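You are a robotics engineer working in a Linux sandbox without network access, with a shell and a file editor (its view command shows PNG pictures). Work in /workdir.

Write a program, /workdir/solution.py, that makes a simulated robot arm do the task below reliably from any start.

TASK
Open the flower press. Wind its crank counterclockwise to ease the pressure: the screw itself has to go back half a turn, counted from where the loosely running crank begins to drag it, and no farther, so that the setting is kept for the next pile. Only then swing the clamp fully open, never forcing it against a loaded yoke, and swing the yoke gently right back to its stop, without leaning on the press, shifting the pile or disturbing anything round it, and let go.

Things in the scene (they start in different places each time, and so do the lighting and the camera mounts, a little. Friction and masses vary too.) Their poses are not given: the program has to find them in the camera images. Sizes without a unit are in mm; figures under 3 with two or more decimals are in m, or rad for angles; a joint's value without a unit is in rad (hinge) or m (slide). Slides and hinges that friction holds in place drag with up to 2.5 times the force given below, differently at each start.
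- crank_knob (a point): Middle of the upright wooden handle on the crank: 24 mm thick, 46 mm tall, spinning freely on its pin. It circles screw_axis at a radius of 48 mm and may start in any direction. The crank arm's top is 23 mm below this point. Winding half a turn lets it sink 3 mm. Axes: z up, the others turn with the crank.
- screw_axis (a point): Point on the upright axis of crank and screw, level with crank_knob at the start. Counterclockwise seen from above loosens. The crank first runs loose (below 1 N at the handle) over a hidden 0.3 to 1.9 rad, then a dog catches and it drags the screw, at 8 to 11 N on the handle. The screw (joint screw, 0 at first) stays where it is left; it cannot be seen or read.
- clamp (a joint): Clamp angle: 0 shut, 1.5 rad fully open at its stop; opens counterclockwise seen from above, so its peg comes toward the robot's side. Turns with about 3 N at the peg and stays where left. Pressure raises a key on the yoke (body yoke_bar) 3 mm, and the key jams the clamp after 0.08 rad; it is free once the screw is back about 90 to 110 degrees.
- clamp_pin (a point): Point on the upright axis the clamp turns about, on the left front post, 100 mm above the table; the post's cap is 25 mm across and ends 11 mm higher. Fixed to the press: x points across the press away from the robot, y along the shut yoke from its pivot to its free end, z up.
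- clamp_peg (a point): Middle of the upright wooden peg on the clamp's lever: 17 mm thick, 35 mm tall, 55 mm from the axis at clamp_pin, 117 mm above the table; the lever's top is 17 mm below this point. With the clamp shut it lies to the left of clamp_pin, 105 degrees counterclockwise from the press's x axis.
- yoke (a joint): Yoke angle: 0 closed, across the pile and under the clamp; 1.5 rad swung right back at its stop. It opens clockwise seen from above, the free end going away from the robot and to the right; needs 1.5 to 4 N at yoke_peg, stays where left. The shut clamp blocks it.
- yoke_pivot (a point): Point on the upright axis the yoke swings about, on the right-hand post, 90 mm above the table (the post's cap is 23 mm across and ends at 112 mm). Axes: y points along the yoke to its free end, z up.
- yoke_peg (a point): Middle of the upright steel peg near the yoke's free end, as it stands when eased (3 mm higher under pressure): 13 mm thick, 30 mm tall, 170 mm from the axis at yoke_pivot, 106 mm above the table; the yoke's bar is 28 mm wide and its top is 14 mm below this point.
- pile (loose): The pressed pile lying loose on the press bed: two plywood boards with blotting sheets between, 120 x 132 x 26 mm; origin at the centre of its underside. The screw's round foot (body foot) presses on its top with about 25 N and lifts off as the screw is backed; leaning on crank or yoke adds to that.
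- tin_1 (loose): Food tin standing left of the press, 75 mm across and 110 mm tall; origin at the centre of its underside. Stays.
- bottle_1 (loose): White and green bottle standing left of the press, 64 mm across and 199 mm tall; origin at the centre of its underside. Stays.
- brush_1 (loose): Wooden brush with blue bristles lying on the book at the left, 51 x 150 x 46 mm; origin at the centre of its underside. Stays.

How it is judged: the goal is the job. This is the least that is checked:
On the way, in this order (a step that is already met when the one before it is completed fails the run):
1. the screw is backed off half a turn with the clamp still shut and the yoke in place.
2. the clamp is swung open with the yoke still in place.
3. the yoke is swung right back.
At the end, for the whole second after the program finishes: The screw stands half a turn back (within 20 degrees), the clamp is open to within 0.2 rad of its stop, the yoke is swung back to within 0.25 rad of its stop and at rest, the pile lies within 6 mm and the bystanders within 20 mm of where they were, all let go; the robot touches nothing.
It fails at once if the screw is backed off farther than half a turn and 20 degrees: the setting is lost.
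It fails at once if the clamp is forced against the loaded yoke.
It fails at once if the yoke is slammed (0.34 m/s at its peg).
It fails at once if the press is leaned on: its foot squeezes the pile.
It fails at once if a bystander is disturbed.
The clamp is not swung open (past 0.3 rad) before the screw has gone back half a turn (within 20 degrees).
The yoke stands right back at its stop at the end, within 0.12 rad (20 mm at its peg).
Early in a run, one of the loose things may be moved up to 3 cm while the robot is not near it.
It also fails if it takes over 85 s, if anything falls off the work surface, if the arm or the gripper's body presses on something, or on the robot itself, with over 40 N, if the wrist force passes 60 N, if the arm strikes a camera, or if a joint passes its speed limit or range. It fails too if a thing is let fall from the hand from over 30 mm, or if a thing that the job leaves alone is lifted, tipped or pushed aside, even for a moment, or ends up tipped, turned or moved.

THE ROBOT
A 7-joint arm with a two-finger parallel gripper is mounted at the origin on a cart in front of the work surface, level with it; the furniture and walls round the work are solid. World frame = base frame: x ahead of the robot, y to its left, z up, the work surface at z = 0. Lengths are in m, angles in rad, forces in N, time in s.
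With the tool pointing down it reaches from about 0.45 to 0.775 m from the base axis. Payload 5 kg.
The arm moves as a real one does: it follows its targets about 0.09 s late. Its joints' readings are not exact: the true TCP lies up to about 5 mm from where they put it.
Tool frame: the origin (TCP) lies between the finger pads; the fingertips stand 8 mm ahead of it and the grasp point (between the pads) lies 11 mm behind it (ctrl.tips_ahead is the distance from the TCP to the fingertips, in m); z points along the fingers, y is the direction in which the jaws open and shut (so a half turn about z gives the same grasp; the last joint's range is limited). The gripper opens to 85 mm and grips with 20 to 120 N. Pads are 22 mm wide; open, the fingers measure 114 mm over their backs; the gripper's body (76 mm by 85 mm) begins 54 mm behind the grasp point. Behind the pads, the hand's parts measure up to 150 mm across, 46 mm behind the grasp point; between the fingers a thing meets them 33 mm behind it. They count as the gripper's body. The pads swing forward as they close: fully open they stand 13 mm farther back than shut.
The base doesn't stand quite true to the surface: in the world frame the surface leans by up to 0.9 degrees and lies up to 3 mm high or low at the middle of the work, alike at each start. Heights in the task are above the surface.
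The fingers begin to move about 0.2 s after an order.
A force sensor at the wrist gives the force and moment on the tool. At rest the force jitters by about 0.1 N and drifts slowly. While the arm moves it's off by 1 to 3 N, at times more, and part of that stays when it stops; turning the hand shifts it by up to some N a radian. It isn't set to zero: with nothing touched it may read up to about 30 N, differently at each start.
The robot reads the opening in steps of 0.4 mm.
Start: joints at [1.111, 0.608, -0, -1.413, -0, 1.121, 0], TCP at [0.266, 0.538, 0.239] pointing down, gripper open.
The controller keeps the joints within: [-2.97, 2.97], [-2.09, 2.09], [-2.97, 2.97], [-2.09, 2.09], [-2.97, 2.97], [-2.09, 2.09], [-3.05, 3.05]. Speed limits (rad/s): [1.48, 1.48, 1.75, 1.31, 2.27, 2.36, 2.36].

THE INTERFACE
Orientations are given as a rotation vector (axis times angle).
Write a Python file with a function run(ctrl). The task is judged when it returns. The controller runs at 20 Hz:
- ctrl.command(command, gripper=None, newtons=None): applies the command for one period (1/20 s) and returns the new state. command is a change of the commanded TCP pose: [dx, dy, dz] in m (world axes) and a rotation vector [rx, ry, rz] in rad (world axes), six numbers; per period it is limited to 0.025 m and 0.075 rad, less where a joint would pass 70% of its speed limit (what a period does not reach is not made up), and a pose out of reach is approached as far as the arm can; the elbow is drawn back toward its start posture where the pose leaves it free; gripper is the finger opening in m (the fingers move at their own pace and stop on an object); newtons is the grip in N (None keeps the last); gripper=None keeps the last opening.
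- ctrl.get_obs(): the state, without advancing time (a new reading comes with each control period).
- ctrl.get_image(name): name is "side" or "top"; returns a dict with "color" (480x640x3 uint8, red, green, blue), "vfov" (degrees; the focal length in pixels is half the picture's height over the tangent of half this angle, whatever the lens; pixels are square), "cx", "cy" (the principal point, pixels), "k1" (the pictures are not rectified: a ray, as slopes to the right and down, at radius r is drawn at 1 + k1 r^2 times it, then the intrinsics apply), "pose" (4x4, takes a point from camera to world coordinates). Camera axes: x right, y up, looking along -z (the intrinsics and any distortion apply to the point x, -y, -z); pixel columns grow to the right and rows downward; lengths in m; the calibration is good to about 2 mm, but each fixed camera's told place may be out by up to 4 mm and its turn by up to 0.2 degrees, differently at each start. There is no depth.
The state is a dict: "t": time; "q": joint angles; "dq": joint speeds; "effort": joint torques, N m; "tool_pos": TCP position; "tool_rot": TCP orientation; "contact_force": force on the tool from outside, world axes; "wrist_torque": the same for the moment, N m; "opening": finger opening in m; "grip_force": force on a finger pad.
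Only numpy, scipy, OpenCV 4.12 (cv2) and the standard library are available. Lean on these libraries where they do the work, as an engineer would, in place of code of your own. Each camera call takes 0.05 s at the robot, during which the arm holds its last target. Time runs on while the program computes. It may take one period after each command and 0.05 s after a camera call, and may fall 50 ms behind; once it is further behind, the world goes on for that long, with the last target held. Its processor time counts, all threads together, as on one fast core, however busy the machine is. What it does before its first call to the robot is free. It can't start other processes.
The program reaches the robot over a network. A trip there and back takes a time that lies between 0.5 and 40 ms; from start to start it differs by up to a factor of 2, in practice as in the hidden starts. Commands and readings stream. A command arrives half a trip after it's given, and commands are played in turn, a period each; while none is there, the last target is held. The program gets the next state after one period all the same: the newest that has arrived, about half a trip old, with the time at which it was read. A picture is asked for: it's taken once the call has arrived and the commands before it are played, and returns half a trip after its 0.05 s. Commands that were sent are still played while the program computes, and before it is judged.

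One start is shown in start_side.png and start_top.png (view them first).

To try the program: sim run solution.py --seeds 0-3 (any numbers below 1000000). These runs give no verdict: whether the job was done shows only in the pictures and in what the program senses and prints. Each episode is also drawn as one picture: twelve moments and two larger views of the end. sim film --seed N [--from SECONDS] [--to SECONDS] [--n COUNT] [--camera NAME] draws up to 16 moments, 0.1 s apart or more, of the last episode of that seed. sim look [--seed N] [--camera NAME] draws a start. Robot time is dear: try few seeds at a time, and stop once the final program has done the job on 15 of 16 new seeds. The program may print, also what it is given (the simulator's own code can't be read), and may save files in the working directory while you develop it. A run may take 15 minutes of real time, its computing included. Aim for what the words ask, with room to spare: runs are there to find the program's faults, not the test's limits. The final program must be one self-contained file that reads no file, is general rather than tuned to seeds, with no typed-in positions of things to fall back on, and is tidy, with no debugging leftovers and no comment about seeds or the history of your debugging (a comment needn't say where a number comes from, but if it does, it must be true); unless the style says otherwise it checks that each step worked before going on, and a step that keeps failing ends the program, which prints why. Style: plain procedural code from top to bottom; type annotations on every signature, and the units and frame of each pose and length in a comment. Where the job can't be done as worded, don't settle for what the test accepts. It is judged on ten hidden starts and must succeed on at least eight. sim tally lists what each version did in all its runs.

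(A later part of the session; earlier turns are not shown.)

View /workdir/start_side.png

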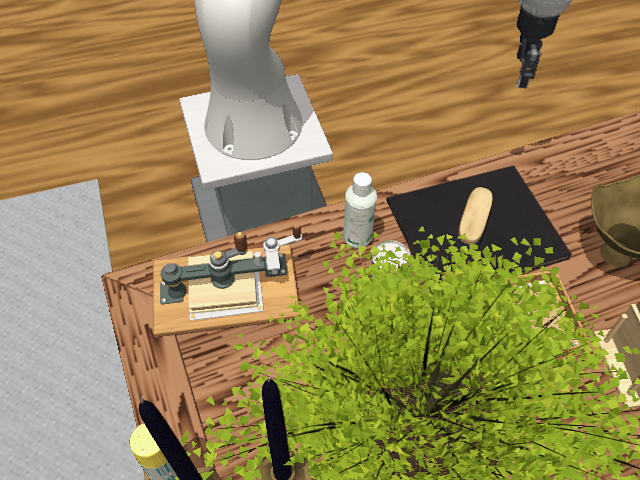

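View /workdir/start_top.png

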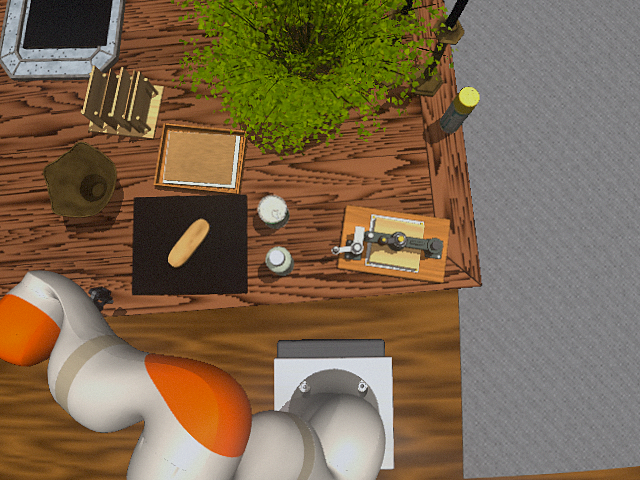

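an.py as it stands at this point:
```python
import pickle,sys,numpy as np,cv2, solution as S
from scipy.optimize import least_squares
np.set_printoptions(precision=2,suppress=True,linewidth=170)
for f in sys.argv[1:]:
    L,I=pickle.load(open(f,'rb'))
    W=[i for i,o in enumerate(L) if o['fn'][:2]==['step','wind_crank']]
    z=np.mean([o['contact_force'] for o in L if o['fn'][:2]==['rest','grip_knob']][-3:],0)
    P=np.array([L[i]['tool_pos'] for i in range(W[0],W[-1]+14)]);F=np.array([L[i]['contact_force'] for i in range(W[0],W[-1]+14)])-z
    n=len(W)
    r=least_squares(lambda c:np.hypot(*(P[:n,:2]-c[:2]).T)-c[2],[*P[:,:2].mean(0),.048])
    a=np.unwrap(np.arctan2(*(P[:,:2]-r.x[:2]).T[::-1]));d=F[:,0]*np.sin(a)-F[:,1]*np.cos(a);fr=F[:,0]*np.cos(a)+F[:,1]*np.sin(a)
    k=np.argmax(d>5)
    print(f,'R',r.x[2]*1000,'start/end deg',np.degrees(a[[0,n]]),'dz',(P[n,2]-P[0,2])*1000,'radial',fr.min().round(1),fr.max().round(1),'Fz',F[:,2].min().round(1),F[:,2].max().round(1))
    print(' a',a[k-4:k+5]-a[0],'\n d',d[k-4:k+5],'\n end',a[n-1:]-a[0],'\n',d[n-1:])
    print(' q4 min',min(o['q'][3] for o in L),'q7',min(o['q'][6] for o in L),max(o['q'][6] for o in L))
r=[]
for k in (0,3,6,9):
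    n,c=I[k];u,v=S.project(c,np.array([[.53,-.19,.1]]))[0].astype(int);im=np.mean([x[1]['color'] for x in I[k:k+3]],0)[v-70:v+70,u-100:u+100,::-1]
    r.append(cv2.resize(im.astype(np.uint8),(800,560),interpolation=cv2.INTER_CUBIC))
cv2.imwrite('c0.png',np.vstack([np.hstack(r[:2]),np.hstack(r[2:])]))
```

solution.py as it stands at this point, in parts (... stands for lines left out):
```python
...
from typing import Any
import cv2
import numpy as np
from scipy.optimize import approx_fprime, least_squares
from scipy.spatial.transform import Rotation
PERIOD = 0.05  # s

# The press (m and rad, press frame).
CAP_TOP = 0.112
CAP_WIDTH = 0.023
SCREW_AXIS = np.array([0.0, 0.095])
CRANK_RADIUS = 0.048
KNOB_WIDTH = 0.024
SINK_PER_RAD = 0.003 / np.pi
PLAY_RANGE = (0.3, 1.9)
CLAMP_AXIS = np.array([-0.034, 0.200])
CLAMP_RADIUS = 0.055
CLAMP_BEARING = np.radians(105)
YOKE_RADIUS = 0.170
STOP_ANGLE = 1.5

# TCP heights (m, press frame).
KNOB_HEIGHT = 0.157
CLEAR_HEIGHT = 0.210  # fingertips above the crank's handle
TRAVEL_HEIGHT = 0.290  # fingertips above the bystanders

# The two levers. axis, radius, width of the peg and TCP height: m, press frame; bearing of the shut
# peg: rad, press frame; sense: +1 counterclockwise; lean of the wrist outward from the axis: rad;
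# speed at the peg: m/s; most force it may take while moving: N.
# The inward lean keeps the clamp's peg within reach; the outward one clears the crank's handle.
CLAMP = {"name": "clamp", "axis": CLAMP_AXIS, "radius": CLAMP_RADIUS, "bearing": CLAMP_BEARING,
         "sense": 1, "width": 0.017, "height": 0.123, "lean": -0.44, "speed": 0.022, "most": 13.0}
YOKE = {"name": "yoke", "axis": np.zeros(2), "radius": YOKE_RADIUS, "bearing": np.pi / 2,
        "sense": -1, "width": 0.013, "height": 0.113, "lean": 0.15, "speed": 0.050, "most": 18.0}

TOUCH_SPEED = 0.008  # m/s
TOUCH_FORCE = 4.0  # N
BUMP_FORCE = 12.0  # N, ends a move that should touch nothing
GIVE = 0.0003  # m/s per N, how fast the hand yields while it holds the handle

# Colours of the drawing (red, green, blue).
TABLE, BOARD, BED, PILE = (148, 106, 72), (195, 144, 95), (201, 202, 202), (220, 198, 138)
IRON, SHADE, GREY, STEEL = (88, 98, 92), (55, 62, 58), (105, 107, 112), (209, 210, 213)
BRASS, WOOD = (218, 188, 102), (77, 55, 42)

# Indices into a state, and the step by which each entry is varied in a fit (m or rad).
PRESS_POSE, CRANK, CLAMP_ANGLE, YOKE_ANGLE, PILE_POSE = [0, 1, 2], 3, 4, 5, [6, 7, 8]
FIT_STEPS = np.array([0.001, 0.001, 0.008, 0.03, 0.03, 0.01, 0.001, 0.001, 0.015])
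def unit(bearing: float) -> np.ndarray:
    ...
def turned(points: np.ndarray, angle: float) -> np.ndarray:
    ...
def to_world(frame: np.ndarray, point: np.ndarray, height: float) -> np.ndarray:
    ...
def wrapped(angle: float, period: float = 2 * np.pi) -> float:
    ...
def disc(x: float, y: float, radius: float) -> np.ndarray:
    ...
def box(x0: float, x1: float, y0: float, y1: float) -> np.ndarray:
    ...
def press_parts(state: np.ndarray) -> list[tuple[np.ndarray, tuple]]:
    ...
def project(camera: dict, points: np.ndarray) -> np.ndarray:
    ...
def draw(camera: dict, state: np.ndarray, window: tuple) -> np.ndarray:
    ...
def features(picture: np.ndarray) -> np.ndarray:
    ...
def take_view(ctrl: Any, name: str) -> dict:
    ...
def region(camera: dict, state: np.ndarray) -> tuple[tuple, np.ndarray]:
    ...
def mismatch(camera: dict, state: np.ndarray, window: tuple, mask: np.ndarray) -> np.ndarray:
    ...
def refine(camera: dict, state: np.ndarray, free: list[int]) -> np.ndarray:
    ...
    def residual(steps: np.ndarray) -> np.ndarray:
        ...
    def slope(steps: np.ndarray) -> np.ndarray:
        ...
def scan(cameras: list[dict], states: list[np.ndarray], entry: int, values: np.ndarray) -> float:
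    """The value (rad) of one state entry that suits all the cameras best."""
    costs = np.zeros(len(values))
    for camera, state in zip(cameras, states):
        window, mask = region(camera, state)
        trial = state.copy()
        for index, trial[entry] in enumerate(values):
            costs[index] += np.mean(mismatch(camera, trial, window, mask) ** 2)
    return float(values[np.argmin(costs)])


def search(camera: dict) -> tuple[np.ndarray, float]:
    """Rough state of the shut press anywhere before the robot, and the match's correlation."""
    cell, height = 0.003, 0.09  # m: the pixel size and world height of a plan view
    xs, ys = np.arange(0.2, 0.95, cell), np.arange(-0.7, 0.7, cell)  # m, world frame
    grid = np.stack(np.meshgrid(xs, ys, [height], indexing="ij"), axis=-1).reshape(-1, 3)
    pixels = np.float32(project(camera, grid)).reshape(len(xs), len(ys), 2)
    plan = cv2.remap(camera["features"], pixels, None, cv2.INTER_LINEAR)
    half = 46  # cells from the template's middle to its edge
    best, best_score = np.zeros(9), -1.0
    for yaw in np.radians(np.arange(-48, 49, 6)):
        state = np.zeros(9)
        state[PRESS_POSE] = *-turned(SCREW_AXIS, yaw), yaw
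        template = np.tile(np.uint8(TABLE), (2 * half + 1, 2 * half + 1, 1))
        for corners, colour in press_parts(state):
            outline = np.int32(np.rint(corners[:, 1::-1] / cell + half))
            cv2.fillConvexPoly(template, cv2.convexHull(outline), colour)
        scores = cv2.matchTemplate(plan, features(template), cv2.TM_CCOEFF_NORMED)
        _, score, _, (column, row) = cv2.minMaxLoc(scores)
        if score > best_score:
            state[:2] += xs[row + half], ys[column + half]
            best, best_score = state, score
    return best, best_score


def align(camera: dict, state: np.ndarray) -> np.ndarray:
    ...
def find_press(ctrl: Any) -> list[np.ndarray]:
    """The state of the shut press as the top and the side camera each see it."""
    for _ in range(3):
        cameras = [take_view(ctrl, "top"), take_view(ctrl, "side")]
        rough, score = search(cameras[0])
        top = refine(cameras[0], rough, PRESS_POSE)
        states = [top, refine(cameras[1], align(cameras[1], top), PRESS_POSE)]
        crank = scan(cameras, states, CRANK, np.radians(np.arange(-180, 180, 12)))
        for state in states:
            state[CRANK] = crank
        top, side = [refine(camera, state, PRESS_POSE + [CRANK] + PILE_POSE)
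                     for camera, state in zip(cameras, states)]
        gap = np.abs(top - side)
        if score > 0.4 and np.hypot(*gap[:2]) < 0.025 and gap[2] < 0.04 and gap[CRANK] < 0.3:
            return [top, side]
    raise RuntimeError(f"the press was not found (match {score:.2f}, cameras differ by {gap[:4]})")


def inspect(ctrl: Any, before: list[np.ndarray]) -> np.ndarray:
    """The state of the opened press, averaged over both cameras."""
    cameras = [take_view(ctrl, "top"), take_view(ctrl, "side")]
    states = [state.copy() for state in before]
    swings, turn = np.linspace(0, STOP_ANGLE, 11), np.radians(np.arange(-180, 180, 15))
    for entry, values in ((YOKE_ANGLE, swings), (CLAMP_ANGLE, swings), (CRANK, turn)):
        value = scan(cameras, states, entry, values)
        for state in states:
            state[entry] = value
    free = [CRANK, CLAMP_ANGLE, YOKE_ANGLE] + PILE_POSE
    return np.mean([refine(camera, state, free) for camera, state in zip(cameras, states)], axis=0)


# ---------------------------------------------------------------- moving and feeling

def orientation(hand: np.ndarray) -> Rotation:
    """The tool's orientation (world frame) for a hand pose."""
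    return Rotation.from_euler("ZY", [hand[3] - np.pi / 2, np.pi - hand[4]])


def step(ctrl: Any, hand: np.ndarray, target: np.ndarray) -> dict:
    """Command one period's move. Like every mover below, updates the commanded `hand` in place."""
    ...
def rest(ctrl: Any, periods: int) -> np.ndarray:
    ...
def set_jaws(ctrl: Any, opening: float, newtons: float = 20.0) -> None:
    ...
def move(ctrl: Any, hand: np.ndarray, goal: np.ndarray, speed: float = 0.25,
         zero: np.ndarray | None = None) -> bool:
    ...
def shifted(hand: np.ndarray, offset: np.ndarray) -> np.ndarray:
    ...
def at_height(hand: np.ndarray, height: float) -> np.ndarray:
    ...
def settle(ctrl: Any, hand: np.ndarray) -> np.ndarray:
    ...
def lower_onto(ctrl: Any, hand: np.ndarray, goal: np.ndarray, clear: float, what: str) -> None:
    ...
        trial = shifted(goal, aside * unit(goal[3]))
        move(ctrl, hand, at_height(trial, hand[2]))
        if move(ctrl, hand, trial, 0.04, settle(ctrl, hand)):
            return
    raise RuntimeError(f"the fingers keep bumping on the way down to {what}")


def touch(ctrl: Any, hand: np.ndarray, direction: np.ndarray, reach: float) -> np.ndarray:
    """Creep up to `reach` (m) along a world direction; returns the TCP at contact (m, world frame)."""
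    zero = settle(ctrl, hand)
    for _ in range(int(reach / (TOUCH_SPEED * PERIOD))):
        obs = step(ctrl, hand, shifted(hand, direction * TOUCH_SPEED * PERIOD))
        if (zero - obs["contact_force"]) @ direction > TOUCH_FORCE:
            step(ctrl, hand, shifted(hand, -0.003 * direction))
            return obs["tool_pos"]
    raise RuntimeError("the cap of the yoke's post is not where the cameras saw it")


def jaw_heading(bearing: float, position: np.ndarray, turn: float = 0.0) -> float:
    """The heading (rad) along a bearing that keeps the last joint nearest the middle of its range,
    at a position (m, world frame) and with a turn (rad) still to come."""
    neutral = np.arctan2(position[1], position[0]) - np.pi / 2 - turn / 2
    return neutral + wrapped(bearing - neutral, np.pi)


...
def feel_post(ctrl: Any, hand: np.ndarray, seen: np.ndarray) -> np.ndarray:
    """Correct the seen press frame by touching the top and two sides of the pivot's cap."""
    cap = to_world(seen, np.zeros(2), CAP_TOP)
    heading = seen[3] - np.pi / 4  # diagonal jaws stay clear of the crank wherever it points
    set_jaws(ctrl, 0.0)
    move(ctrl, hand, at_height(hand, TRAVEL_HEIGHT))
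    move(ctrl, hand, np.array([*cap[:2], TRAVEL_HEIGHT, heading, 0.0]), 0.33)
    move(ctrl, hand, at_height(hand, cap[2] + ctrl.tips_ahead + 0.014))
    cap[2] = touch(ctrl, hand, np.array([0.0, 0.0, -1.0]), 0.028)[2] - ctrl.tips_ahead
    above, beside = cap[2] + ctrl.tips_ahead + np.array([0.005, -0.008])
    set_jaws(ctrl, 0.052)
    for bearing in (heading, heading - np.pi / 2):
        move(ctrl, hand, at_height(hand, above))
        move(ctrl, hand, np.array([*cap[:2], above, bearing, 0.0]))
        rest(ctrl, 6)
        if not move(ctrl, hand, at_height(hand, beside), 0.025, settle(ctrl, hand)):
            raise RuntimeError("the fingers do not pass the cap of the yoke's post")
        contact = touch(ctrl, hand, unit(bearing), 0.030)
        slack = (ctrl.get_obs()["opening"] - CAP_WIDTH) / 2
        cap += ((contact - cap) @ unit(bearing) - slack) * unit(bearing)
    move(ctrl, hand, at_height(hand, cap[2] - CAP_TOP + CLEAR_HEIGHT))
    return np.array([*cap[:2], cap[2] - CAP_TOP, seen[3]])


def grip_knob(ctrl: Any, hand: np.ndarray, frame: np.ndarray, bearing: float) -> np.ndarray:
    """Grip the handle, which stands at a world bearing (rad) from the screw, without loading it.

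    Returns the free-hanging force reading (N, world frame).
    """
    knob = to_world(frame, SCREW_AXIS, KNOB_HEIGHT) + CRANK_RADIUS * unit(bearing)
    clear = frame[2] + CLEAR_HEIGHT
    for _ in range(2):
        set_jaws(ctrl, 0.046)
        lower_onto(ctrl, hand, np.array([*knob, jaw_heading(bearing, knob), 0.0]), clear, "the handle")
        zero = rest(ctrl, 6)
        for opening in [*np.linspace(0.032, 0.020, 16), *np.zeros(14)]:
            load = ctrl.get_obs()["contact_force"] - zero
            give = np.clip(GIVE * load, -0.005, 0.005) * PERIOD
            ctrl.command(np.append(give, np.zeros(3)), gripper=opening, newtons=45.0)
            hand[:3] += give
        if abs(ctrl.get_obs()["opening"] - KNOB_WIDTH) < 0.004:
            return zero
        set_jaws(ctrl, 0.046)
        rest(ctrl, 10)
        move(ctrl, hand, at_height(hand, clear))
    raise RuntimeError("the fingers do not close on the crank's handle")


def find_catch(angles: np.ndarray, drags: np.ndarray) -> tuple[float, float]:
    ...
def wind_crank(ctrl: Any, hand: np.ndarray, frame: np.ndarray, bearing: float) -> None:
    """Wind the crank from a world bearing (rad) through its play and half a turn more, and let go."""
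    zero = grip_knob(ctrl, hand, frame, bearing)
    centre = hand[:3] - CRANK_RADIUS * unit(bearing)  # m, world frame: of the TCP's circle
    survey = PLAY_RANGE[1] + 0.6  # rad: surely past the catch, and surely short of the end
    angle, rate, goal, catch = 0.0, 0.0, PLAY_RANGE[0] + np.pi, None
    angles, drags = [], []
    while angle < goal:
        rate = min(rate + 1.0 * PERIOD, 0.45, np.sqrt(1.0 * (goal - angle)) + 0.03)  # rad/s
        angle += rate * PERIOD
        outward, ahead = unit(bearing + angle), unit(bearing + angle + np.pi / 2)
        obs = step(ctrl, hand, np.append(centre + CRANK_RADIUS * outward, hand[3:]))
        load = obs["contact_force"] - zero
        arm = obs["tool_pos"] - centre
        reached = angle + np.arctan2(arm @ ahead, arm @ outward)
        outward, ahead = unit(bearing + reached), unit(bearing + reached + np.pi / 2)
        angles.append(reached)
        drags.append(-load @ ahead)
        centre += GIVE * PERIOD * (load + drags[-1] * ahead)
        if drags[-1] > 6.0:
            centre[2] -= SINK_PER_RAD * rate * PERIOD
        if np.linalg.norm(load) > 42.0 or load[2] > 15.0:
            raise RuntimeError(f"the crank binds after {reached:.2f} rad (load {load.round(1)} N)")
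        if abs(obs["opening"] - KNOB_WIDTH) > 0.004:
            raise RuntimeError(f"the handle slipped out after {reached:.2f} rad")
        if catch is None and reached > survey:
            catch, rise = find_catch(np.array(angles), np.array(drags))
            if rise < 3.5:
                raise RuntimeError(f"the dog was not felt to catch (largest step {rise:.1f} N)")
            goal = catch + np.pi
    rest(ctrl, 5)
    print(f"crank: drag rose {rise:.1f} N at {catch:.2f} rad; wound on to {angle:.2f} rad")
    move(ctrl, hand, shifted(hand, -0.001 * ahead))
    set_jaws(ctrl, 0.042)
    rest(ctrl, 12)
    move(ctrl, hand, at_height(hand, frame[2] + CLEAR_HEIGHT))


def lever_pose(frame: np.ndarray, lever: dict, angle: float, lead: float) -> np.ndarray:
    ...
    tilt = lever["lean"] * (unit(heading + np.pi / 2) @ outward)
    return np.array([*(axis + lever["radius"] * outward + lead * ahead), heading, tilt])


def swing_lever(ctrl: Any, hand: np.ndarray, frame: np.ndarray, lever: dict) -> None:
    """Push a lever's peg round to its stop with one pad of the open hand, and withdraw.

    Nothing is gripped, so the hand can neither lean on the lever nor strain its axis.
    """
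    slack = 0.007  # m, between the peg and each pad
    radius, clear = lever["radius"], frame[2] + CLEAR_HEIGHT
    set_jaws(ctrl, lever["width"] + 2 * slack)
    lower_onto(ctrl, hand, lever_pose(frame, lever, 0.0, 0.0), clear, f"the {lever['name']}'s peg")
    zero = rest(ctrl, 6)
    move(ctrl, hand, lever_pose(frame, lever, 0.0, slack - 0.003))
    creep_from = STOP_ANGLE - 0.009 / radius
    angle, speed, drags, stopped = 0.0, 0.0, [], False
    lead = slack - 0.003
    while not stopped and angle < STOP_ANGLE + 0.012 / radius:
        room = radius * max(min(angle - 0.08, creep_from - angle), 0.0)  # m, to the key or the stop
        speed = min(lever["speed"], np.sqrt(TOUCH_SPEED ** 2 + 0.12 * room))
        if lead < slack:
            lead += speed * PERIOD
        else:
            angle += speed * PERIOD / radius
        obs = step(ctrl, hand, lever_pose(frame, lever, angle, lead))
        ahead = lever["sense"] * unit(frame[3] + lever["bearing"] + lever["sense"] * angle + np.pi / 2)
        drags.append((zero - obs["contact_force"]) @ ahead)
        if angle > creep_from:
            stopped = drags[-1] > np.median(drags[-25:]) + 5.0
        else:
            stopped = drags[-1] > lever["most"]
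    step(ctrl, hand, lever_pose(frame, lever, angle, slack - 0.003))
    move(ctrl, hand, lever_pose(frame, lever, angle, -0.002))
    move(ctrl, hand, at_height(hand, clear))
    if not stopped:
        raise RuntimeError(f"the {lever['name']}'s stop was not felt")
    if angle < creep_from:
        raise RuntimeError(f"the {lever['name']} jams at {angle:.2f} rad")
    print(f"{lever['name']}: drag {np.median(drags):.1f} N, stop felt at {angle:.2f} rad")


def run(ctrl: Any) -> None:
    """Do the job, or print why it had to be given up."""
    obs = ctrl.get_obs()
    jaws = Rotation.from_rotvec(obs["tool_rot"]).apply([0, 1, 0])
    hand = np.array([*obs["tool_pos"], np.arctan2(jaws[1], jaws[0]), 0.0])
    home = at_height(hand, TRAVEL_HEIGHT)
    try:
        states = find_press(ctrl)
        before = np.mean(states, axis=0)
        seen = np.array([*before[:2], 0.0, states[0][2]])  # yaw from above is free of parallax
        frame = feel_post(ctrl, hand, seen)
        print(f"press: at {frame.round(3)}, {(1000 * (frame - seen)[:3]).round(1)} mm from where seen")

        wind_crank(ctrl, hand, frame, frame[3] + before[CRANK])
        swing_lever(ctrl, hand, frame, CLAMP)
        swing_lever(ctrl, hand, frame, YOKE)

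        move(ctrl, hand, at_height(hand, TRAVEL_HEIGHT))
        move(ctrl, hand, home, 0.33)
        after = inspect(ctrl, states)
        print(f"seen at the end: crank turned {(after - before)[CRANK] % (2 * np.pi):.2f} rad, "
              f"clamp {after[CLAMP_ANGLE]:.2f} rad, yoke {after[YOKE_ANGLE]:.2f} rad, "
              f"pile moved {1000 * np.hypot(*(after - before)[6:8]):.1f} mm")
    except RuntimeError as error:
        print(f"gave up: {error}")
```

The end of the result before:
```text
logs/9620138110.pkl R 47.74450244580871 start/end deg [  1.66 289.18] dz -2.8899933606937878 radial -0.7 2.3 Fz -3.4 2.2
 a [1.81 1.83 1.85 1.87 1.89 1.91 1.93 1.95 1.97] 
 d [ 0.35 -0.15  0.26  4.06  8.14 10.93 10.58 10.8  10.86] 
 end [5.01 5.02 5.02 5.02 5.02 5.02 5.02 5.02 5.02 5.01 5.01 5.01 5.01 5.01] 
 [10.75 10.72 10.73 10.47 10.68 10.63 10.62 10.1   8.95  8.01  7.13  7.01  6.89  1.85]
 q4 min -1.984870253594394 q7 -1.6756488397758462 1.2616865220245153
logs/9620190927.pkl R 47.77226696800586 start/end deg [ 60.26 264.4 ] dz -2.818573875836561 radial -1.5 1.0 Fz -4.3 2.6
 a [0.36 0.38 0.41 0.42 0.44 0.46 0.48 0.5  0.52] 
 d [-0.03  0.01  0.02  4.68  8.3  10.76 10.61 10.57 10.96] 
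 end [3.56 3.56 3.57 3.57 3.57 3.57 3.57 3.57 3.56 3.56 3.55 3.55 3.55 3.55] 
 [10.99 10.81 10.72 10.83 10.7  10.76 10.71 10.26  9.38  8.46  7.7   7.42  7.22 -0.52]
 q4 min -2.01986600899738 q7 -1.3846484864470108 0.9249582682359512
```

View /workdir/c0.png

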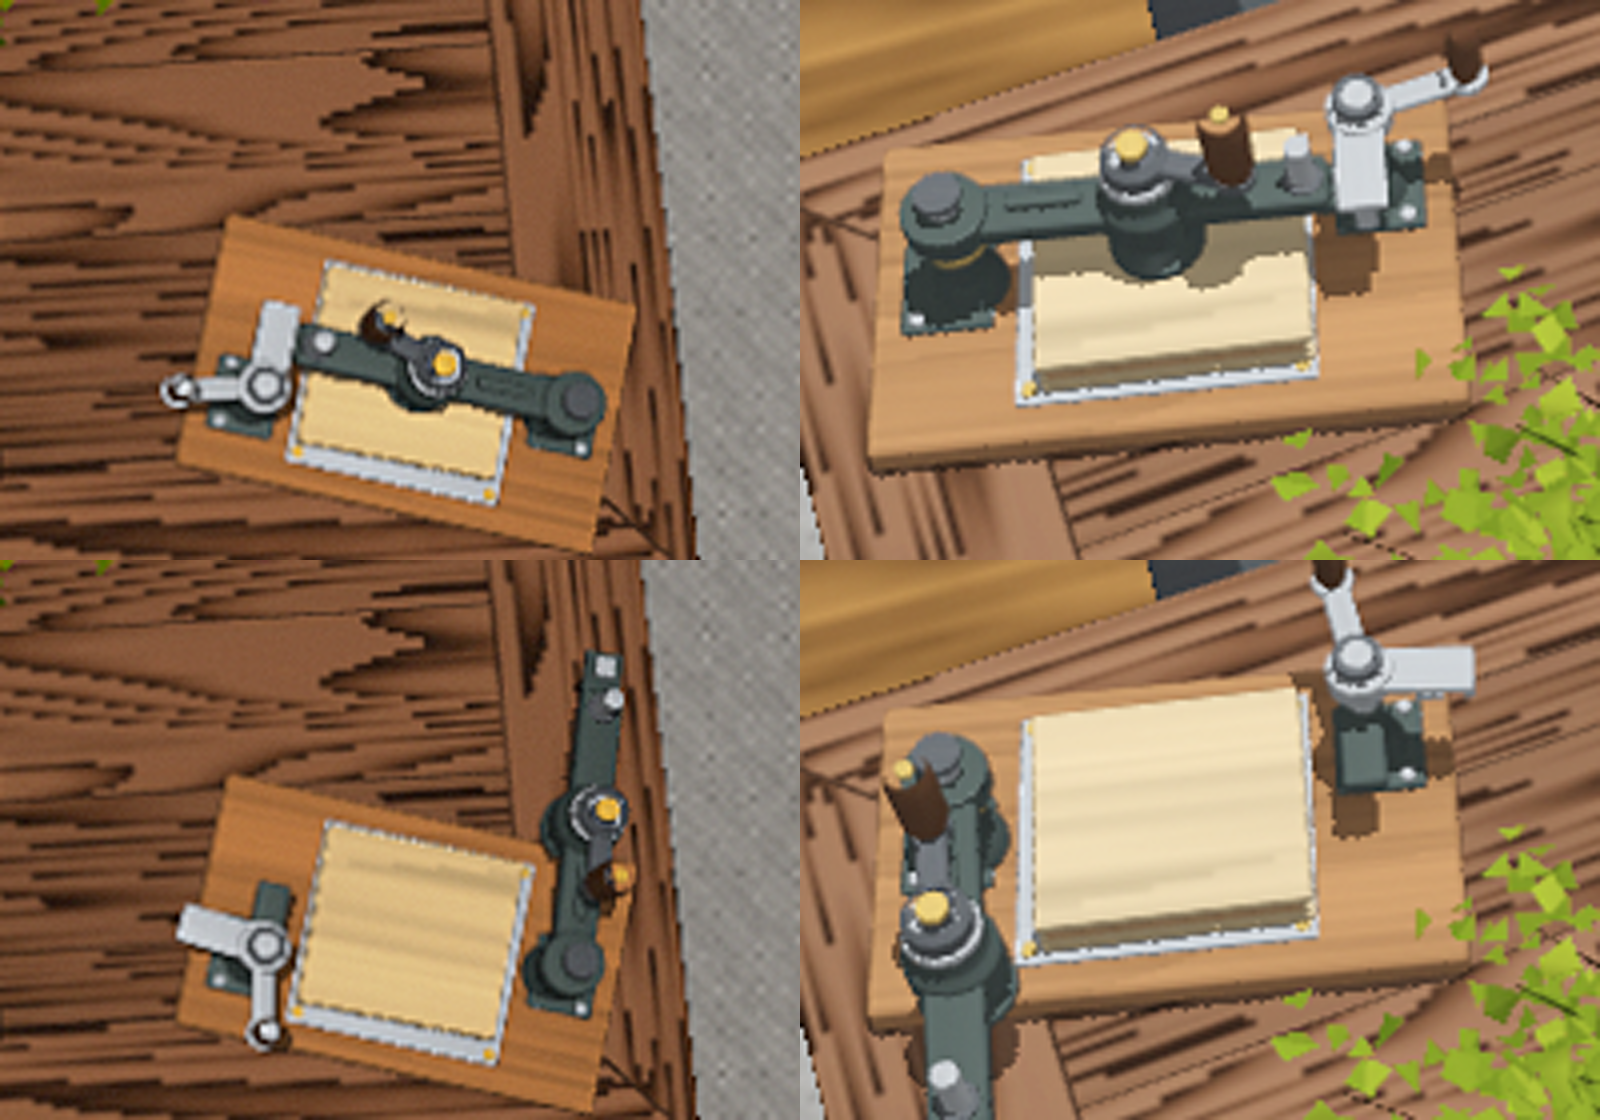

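```bash
cd /workdir; python3 - <<'E'
s=open('solution.py').read()
def R(a,b):
    global s
    assert s.count(a)==1,a
    s=s.replace(a,b)
R("SINK_PER_RAD = 0.003 / np.pi\n","")
R("TRAVEL_HEIGHT = 0.290  # fingertips above the bystanders","TRAVEL_HEIGHT = 0.320  # fingertips above the bystanders, elbow clear of its limit")
R("speed at the peg: m/s; most force it may take while moving: N.","speed at the peg: m/s; force that counts as a jam: N.")
R('"most": 13.0','"jam": 12.0');R('"most": 18.0','"jam": 16.0')
R('''TOUCH_SPEED = 0.008  # m/s
TOUCH_FORCE = 4.0  # N
''','''TOUCH_SPEED = 0.007  # m/s, sideways, where the fingers give a little
TAP_SPEED = 0.0035  # m/s, downward, where they do not
TOUCH_FORCE = 3.0  # N
STOP_FORCE = 4.0  # N above a lever's drag
DRIFT = 4.0  # N per rad, allowed for the force reading's shift as the hand turns
''')
R("while it holds the handle\n","while it holds the handle\nWIND_UP = 0.03  # rad, the hand's elastic travel from feeling the dog to moving the screw\n")
R('''        for index, trial[entry] in enumerate(values):
''','''        for index, value in enumerate(values):
            trial[entry] = value
''')
a=s.index("def touch(");b=s.index("def jaw_heading")
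s=s[:a]+'''def touch(ctrl: Any, hand: np.ndarray, way: np.ndarray, speed: float) -> np.ndarray:
    """Creep along a displacement (m, world frame) at a speed (m/s) until something is touched.

    Returns the TCP at contact (m, world frame).
    """
    zero = settle(ctrl, hand)
    length = np.linalg.norm(way)
    direction = way / length
    for _ in range(int(length / (speed * PERIOD))):
        obs = step(ctrl, hand, shifted(hand, direction * speed * PERIOD))
        if (zero - obs["contact_force"]) @ direction > TOUCH_FORCE:
            step(ctrl, hand, shifted(hand, -0.003 * direction))
            return obs["tool_pos"]
    raise RuntimeError("the cap of the yoke's post is not where the cameras saw it")


def let_go(ctrl: Any, hand: np.ndarray, height: float) -> None:
    """Open the fingers clear of whatever they hold and rise to a height (m, world frame)."""
    set_jaws(ctrl, min(ctrl.get_obs()["opening"] + 0.020, 0.085))
    rest(ctrl, 11)
    move(ctrl, hand, at_height(hand, height))


'''+s[b:]
R("ctrl.tips_ahead + 0.014))","ctrl.tips_ahead + 0.011), 0.2)")
R("np.array([0.0, 0.0, -1.0]), 0.028)","np.array([0.0, 0.0, -0.024]), TAP_SPEED)")
R("touch(ctrl, hand, unit(bearing), 0.030)","touch(ctrl, hand, 0.030 * unit(bearing), TOUCH_SPEED)")
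R("        rest(ctrl, 6)\n        if not move(ctrl, hand, at_height(hand, beside)","        if not move(ctrl, hand, at_height(hand, beside)")
R("    set_jaws(ctrl, 0.052)\n","    set_jaws(ctrl, 0.052)\n    rest(ctrl, 3)\n")
R('''    return np.array([*cap[:2], cap[2] - CAP_TOP, seen[3]])
''','''    frame = np.array([*cap[:2], cap[2] - CAP_TOP, seen[3]])
    if np.linalg.norm(frame - seen) > 0.018:
        raise RuntimeError("touch and cameras disagree on where the press stands")
    return frame
''')
R('''        set_jaws(ctrl, 0.046)
        rest(ctrl, 10)
        move(ctrl, hand, at_height(hand, clear))
''','''        let_go(ctrl, hand, clear)
''')
R('''        if drags[-1] > 6.0:
            centre[2] -= SINK_PER_RAD * rate * PERIOD
''','')
R("        centre += GIVE","        # Yielding to all but the drag follows the true circle, and the handle as it sinks.\n        centre += GIVE")
R("    survey =","    first_centre = centre.copy()\n    survey =")
R('''        if abs(obs["opening"] - KNOB_WIDTH) > 0.004:
            raise RuntimeError(f"the handle slipped out after''','''        if abs(obs["opening"] - KNOB_WIDTH) > 0.004 or np.hypot(*(centre - first_centre)[:2]) > 0.010:
            raise RuntimeError(f"the handle slipped after''')
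R("goal = catch + np.pi","goal = catch + WIND_UP + np.pi")
R('''    move(ctrl, hand, shifted(hand, -0.001 * ahead))
    set_jaws(ctrl, 0.042)
    rest(ctrl, 12)
    move(ctrl, hand, at_height(hand, frame[2] + CLEAR_HEIGHT))
''','''    let_go(ctrl, hand, frame[2] + CLEAR_HEIGHT)
''')
R("    rest(ctrl, 5)\n    print","    rest(ctrl, 2)\n    print")
R('''        room = radius * max(min(angle - 0.08, creep_from - angle), 0.0)  # m, to the key or the stop
        speed = min(lever["speed"], np.sqrt(TOUCH_SPEED ** 2 + 0.12 * room))
''','''        # Creep for the first 5 mm, where a loaded key would jam, and near the stop.
        room = max(min(radius * angle - 0.005, radius * (creep_from - angle)), 0.0)  # m
        speed = min(lever["speed"], np.sqrt(TOUCH_SPEED ** 2 + 0.12 * room))
''')
R("angle, speed, drags, stopped = 0.0, 0.0, [], False\n    lead = slack - 0.003","angle, lead, drags, stopped = 0.0, slack - 0.003, [], False")
R("np.median(drags[-25:]) + 5.0","np.median(drags[-25:]) + STOP_FORCE")
R('lever["most"]','lever["jam"] + DRIFT * angle')
R("creep_from = STOP_ANGLE - 0.009 / radius","creep_from = STOP_ANGLE - 0.007 / radius")
R("Nothing is gripped, so the hand can neither lean on the lever nor strain its axis.","Nothing is gripped, so small errors of height or radius put next to no load on the lever.")
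R('''    except RuntimeError as error:
        print(f"gave up: {error}")
''','''        if after[CLAMP_ANGLE] < STOP_ANGLE - 0.2 or after[YOKE_ANGLE] < STOP_ANGLE - 0.12:
            raise RuntimeError("the cameras do not see both levers at their stops")
        print("done")
    except RuntimeError as error:
        print(f"gave up: {error}")
        let_go(ctrl, hand, TRAVEL_HEIGHT)
''')
open('solution.py','w').write(s)
E
rm logs/*; cat solution.py tail.py > dev.py; time sim run dev.py --seeds 2-5; python3 an.py logs/*.pkl
```

```text
seed 2: ran (71.1 s, 1.72 s of it while the program computed)
  peaks (forces smoothed over 0.04 s; joint_speed as a share of its limit): {'wrist_N': 12.07, 'joint_speed': 0.57}
  printed:
    logs/9850763916.pkl
    press: at [ 0.438 -0.299  0.001 -0.18 ], [-2.7 -0.4  0.6] mm from where seen
    crank: drag rose 9.9 N at 0.88 rad; wound on to 4.05 rad
    clamp: drag 4.2 N, stop felt at 1.53 rad
    yoke: drag 1.9 N, stop felt at 1.50 rad
    seen at the end: crank turned 3.95 rad, clamp 1.50 rad, yoke 1.50 rad, pile moved 0.2 mm
    done
seed 3: ran (72.39 s, 1.86 s of it while the program computed)
  peaks (forces smoothed over 0.04 s; joint_speed as a share of its limit): {'wrist_N': 13.19, 'joint_speed': 0.47}
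  printed:
    logs/9850834919.pkl
    press: at [ 0.449 -0.304  0.001  0.039], [2.8 3.7 0.6] mm from where seen
    crank: drag rose 9.9 N at 1.71 rad; wound on to 4.88 rad
    clamp: drag 6.8 N, stop felt at 1.53 rad
    yoke: drag 2.8 N, stop felt at 1.51 rad
    seen at the end: crank turned 4.78 rad, clamp 1.49 rad, yoke 1.50 rad, pile moved 0.4 mm
    done
seed 4: ran (71.19 s, 1.84 s of it while the program computed)
  peaks (forces smoothed over 0.04 s; joint_speed as a share of its limit): {'wrist_N': 12.86, 'joint_speed': 0.54}
  printed:
    logs/9850835551.pkl
    press: at [ 0.471 -0.286  0.001 -0.19 ], [6.3 2.1 0.6] mm from where seen
    crank: drag rose 10.0 N at 1.06 rad; wound on to 4.23 rad
    clamp: drag 6.2 N, stop felt at 1.53 rad
    yoke: drag 3.3 N, stop felt at 1.50 rad
    seen at the end: crank turned 4.15 rad, clamp 1.51 rad, yoke 1.50 rad, pile moved 1.1 mm
    done
seed 5: ran (69.18 s, 2.1 s of it while the program computed)
  peaks (forces smoothed over 0.04 s; joint_speed as a share of its limit): {'wrist_N': 14.6, 'joint_speed': 0.56}
  printed:
    logs/9850769086.pkl
    press: at [ 0.473 -0.269  0.001 -0.096], [4.9 1.8 0.5] mm from where seen
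    crank: drag rose 9.9 N at 0.32 rad; wound on to 3.49 rad
    clamp: drag 7.3 N, stop felt at 1.53 rad
    yoke: drag 2.3 N, stop felt at 1.50 rad
    seen at the end: crank turned 3.24 rad, clamp 1.51 rad, yoke 1.50 rad, pile moved 0.5 mm
    done
seed 2 drawn, picture: /workdir/pics/film_22_2.png
seed 3 drawn, picture: /workdir/pics/film_22_3.png
seed 4 drawn, picture: /workdir/pics/film_22_4.png
seed 5 drawn, picture: /workdir/pics/film_22_5.png
4 run
logs/9850763916.pkl R 47.86026101102098 start/end deg [  0.05 231.25] dz -2.8335688750594223 radial -2.8 1.7 Fz -5.7 1.3
 a [0.79 0.81 0.83 0.85 0.87 0.89 0.91 0.93 0.95] 
 d [ 0.01  0.19  0.57  0.43  5.56  8.88 10.85 10.7  11.32] 
 end [4.03 4.04 4.04 4.04 4.04 4.04 4.04 4.04 4.06 4.06 4.06 4.06 4.06 4.06] 
 [10.44 10.35 10.32 10.45 10.28 10.35 10.23  1.13 -0.12 -0.01 -0.03  0.01 -0.04 -0.1 ]
 q4 min -1.9867183692752999 q7 -1.4014188458936752 1.2257128154813286
logs/9850769086.pkl R 47.99306986802786 start/end deg [  5.52 204.27] dz -2.758461325359951 radial -0.5 2.5 Fz -4.3 1.6
 a [0.25 0.27 0.29 0.31 0.33 0.35 0.36 0.39 0.41] 
 d [ 0.54  0.44  0.67  2.51  7.16 10.44 10.81 10.68 10.96] 
 end [3.46 3.47 3.47 3.47 3.47 3.47 3.48 3.48 3.49 3.49 3.49 3.49 3.49 3.49] 
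 [10.7  10.67 10.66 10.63 10.77 10.71 10.85 -0.86 -0.08  0.02  0.26  0.2   0.2   0.09]
 q4 min -1.9422832905047054 q7 -1.4250239445611887 1.198680207164598
logs/9850834919.pkl R 47.5311686414323 start/end deg [ 25.95 307.81] dz -3.002700726611268 radial -0.8 4.4 Fz -3.8 1.4
 a [1.66 1.68 1.71 1.73 1.75 1.76 1.78 1.81 1.83] 
 d [ 0.59  0.73  0.66  2.55  7.6  10.85 10.86 10.88 10.71] 
 end [4.91 4.92 4.92 4.92 4.92 4.92 4.92 4.92 4.93 4.94 4.94 4.94 4.94 4.94] 
 [10.78 10.59 10.52 10.61 10.62 10.75 10.63  6.61 -0.51 -0.23 -0.11 -0.21 -0.2  -0.06]
 q4 min -1.9812704504338428 q7 -1.6070086524615355 0.7177038845927644
logs/9850835551.pkl R 48.163658389769715 start/end deg [ 71.59 311.73] dz -3.0338619761885175 radial -3.2 1.6 Fz -3.1 0.6
 a [0.98 1.01 1.03 1.05 1.07 1.08 1.11 1.13 1.15] 
 d [ 0.38  0.23  0.07  4.93  8.49 10.67 10.16 10.54 10.79] 
 end [4.19 4.19 4.19 4.2  4.2  4.2  4.2  4.2  4.21 4.21 4.21 4.21 4.21 4.21] 
 [11.02 10.86 10.91 10.86 10.89 10.73 10.72  3.53 -0.31 -0.08  0.1   0.11  0.16  0.12]
 q4 min -1.9517465093813995 q7 -1.382364035120717 0.930989669613349

real	2m6.961s
user	0m0.036s
sys	0m0.004s
```

```bash
cd /workdir; cat > an2.py <<'E'
import pickle,sys,numpy as np,cv2, solution as S
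np.set_printoptions(precision=1,suppress=True,linewidth=170)
for f in sys.argv[1:]:
    L,I=pickle.load(open(f,'rb'))
    class C:
        i=-1
        def get_image(s,n): s.i+=1; return I[s.i][1]
    c=C();st=S.find_press(c);cams=[S.take_view(c,'top'),S.take_view(c,'side')];c.i=5;af=S.inspect(c,st)
    en=[]
    for cam,s in zip(cams,st):
        s=s.copy();s[3:6]=af[3:6];en.append(S.refine(cam,s,[3,4,5]))
    print(f,'yaw',np.degrees(st[0][2]).round(1),'start',np.degrees([s[3] for s in st]),'inspect',np.degrees(af[3])%360,'end',np.degrees([s[3] for s in en])%360)
r=[];r2=[]
for k,s in zip((0,3,6,9),st+en):
    n,c=I[k];u,v=S.project(c,np.array([[.53,-.22,.1]]))[0].astype(int);w=(u-64,v-64,128,128);im=np.mean([x[1]['color'] for x in I[k:k+3]],0)[v-64:v+64,u-64:u+64,::-1]
    r.append(cv2.resize(im.astype(np.uint8),(490,490),interpolation=cv2.INTER_CUBIC));r2.append(cv2.resize(S.draw(c,s,w)[...,::-1],(490,490),interpolation=cv2.INTER_CUBIC))
cv2.imwrite('c0.png',np.vstack([np.hstack(r),np.hstack(r2)]))
E
python3 an2.py logs/9850763916.pkl logs/985083*.pkl logs/9850769086.pkl; python3 plot.py logs/9850769086.pkl 22 64
```

View /workdir/c0.png

View /workdir/p.png

```text
logs/9850763916.pkl yaw -10.3 start [11.3 10.7] inspect 237.38763211134827 end [237.5 237.4]
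logs/9850834919.pkl yaw 2.2 start [29.4 25.2] inspect 300.9893854467034 end [299.6 301.9]
logs/9850835551.pkl yaw -10.9 start [82.7 79.6] inspect 318.85904732169354 end [315.  321.8]
logs/9850769086.pkl yaw -5.5 start [12.8 11.3] inspect 197.67095359248248 end [198.5 200.6]
```

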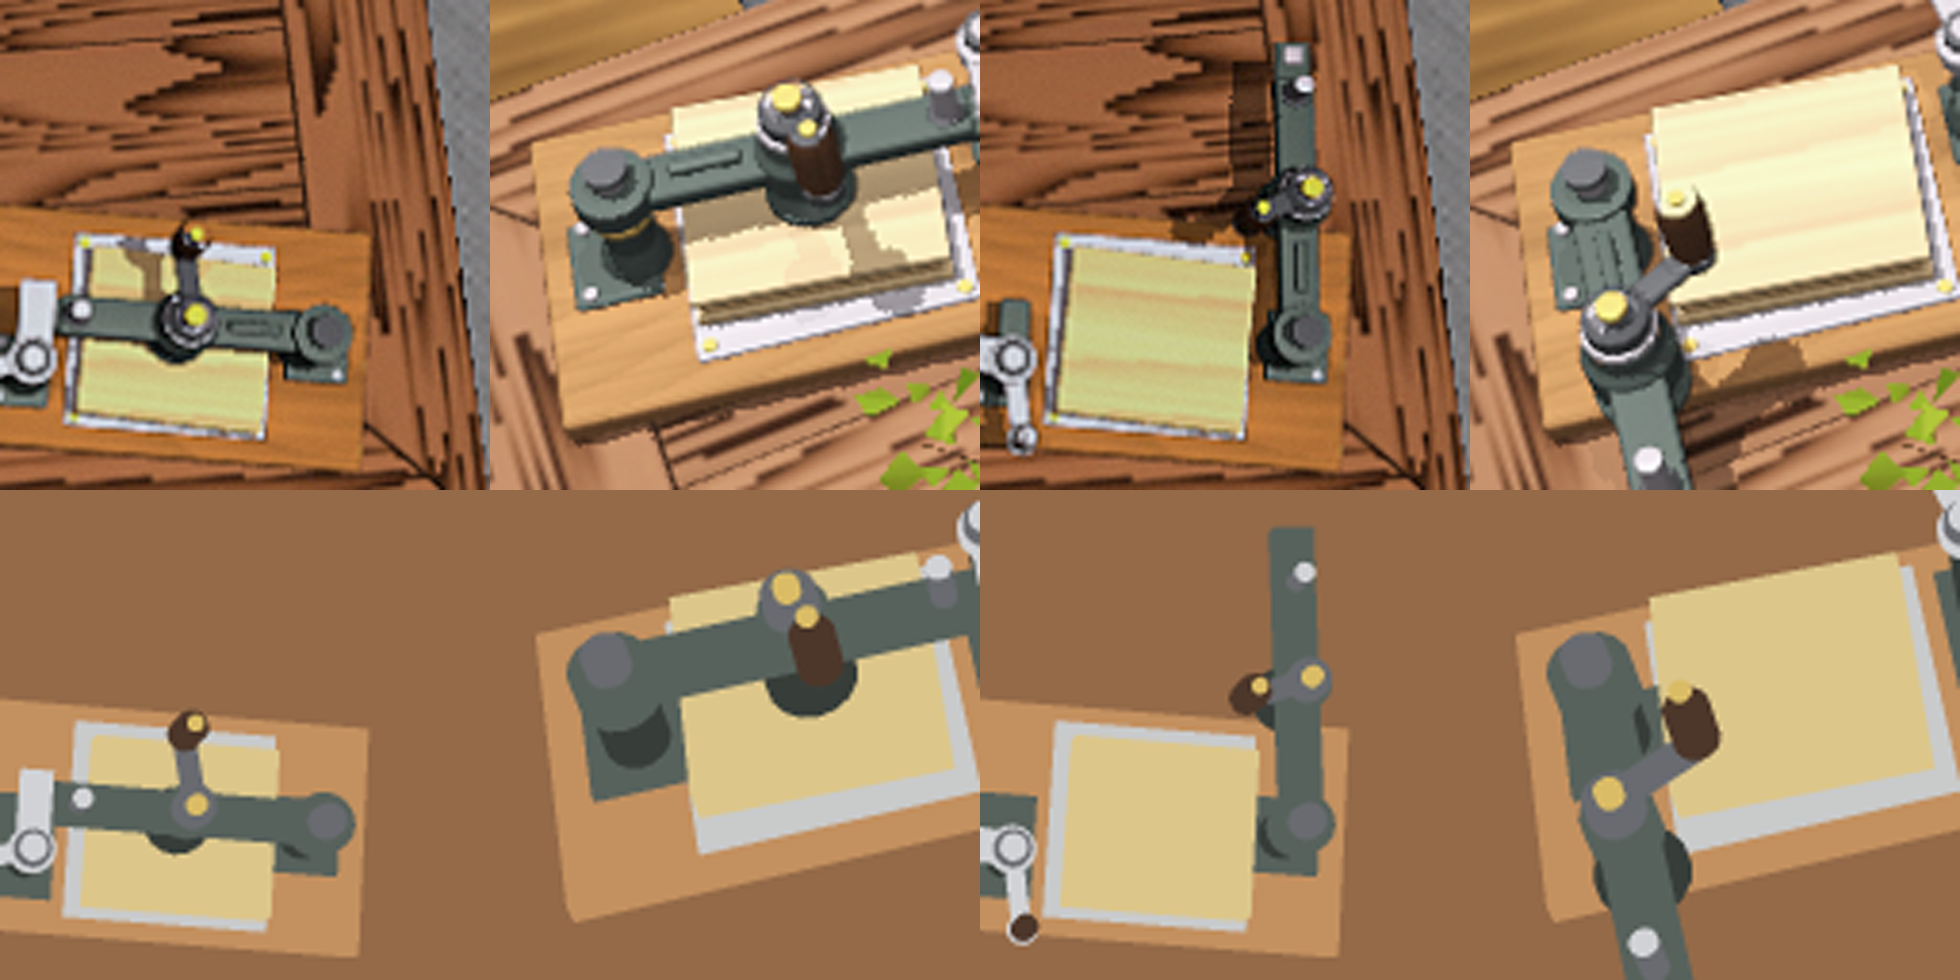

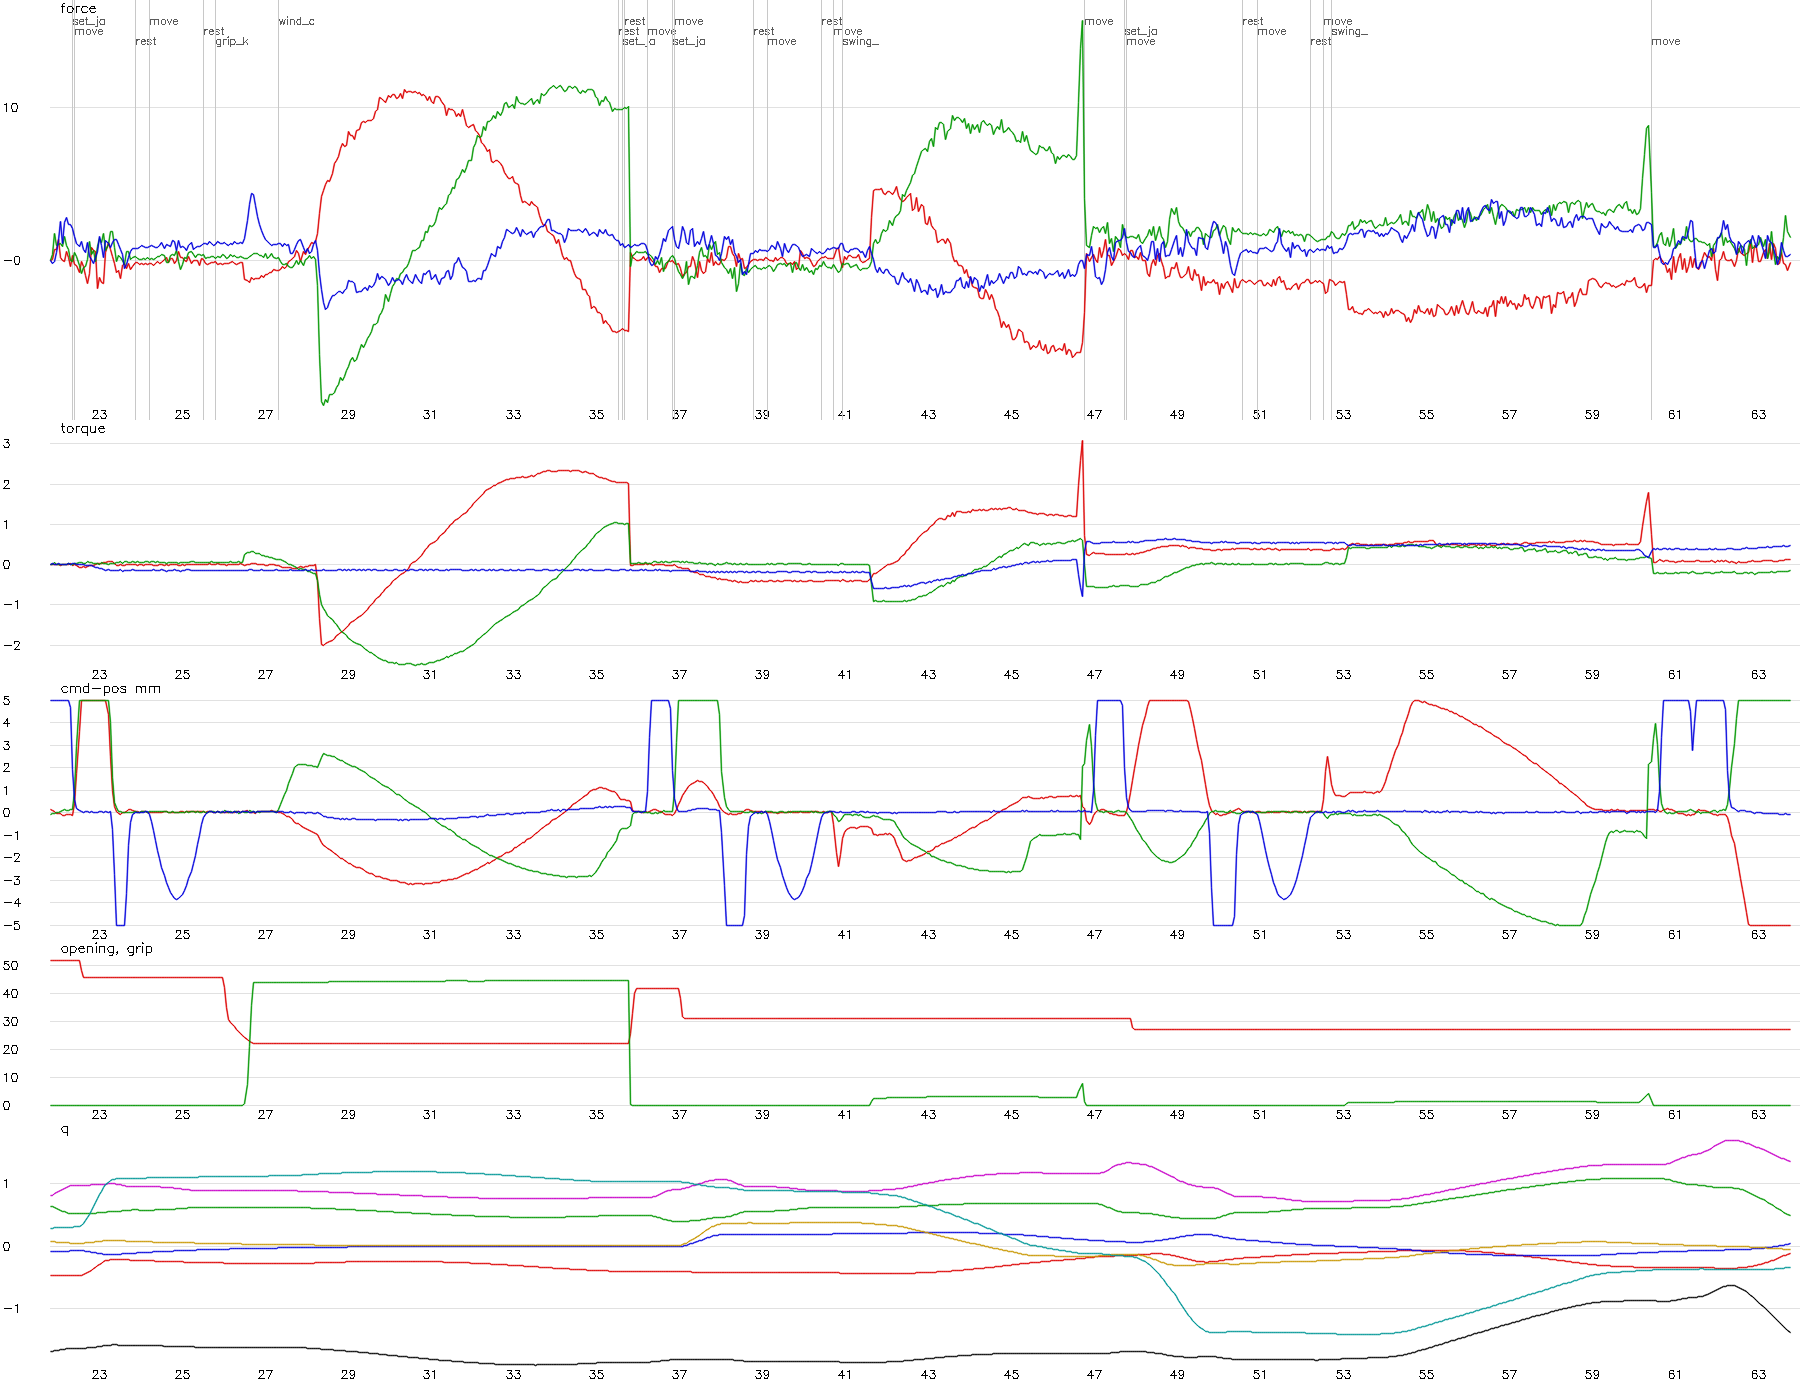

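```bash
cd /workdir; cat > an3.py <<'E'
import pickle,sys,numpy as np,cv2, solution as S, util as U
np.set_printoptions(precision=1,suppress=True,linewidth=170)
def brass(cam,im,P):
    uv=S.project(cam,P[None])[0];big=cv2.resize(im.astype(np.float32),None,fx=4,fy=4,interpolation=cv2.INTER_CUBIC)
    y=np.minimum(big[...,0],big[...,1]*1.15)-1.1*big[...,2];y=cv2.GaussianBlur(y,(0,0),4)
    u,v=((uv+.5)*4).astype(int);w=y[v-16:v+17,u-16:u+17];l=cv2.minMaxLoc(w)[3]
    return U.onz(cam,(np.array([u-16+l[0],v-16+l[1]])+.5)/4-.5,P[2])
for f in sys.argv[1:]:
    L,I=pickle.load(open(f,'rb'))
    class C:
        i=-1
        def get_image(s,n): s.i+=1; return I[s.i][1]
    c=C();st=S.find_press(c);af=S.inspect(c,st);out=[]
    for k in range(4):
        cam=I[3*k][1];im=np.mean([x[1]['color'] for x in I[3*k:3*k+3]],0);s=st[k%2].copy();dz=0
        if k>1: s[3:6]=af[3:6];dz=-.003
        h=s[:2]+S.turned(S.SCREW_AXIS,s[2]-s[5]);kn=h+.048*S.unit(s[2]-s[5]+s[3])[:2]
        d=brass(cam,im,np.append(kn,.177+dz))-brass(cam,im,np.append(h,.137+dz))
        out.append([np.degrees(np.arctan2(d[1],d[0])-s[2]+s[5])%360,np.hypot(*d[:2])*1000])
    print(f,'model',np.degrees([st[0][3],st[1][3],af[3]])%360,'brass',np.array(out).T.tolist().__repr__()[:0],np.array(out)[:,0],'r',np.array(out)[:,1])
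E
python3 an3.py logs/9850763916.pkl logs/985083*.pkl logs/9850769086.pkl
python3 - <<'E'
s=open('/workdir/solution.py').read()
s=s.replace('''        crank = scan(cameras, states, CRANK, np.radians(np.arange(-180, 180, 12)))
''','''        crank = crank_bearing(cameras, states)
''')
s=s.replace('''def search(''','''def crank_bearing(cameras: list[dict], states: list[np.ndarray]) -> float:
    """The crank's bearing (rad, from the press's x axis with the yoke shut), coarse then fine."""
    coarse = scan(cameras, states, CRANK, np.radians(np.arange(-180, 180, 12)))
    return scan(cameras, states, CRANK, coarse + np.radians(np.arange(-12, 13, 2)))


def search(''')
a=s.index("    swings, turn =");b=s.index("\n\n# ---------------------------------------------------------------- moving")
s=s[:a]+'''    for entry in (YOKE_ANGLE, CLAMP_ANGLE):
        angle = scan(cameras, states, entry, np.linspace(0, STOP_ANGLE, 11))
        for state in states:
            state[entry] = angle
    states = [refine(camera, state, [CLAMP_ANGLE, YOKE_ANGLE] + PILE_POSE)
              for camera, state in zip(cameras, states)]
    after = np.mean(states, axis=0)
    after[CRANK] = crank_bearing(cameras, states)
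    return after
'''+s[b:]
open('/workdir/solution.py','w').write(s)
E
python3 an3.py logs/9850763916.pkl logs/985083*.pkl logs/9850769086.pkl
```

```text
logs/9850763916.pkl model [ 11.3  10.7 237.4] brass  [  8.9  11.7 239.2 236.1] r [48.9 49.6 47.5 49.5]
logs/9850834919.pkl model [ 29.4  25.2 301. ] brass  [ 22.6  26.1 303.4 302.8] r [47.8 48.6 48.3 50.2]
logs/9850835551.pkl model [ 82.7  79.6 318.9] brass  [ 82.   81.3 319.2 317.3] r [48.8 50.3 48.3 46.5]
logs/9850769086.pkl model [ 12.8  11.3 197.7] brass  [  9.1  13.  207.9 206. ] r [47.9 50.3 48.2 45.8]
logs/9850763916.pkl model [ 11.5  10.4 236. ] brass  [  8.9  11.7 239.1 236. ] r [48.9 49.6 47.5 49.5]
logs/9850834919.pkl model [ 29.8  25.1 302. ] brass  [ 22.6  26.1 303.4 302.8] r [47.8 48.6 48.3 50.2]
logs/9850835551.pkl model [ 82.   80.7 316. ] brass  [ 81.9  81.5 319.2 317.6] r [48.8 50.3 48.3 46.5]
logs/9850769086.pkl model [ 12.8  11.3 200. ] brass  [  9.1  13.  207.9 206. ] r [47.9 50.3 48.2 45.8]
```

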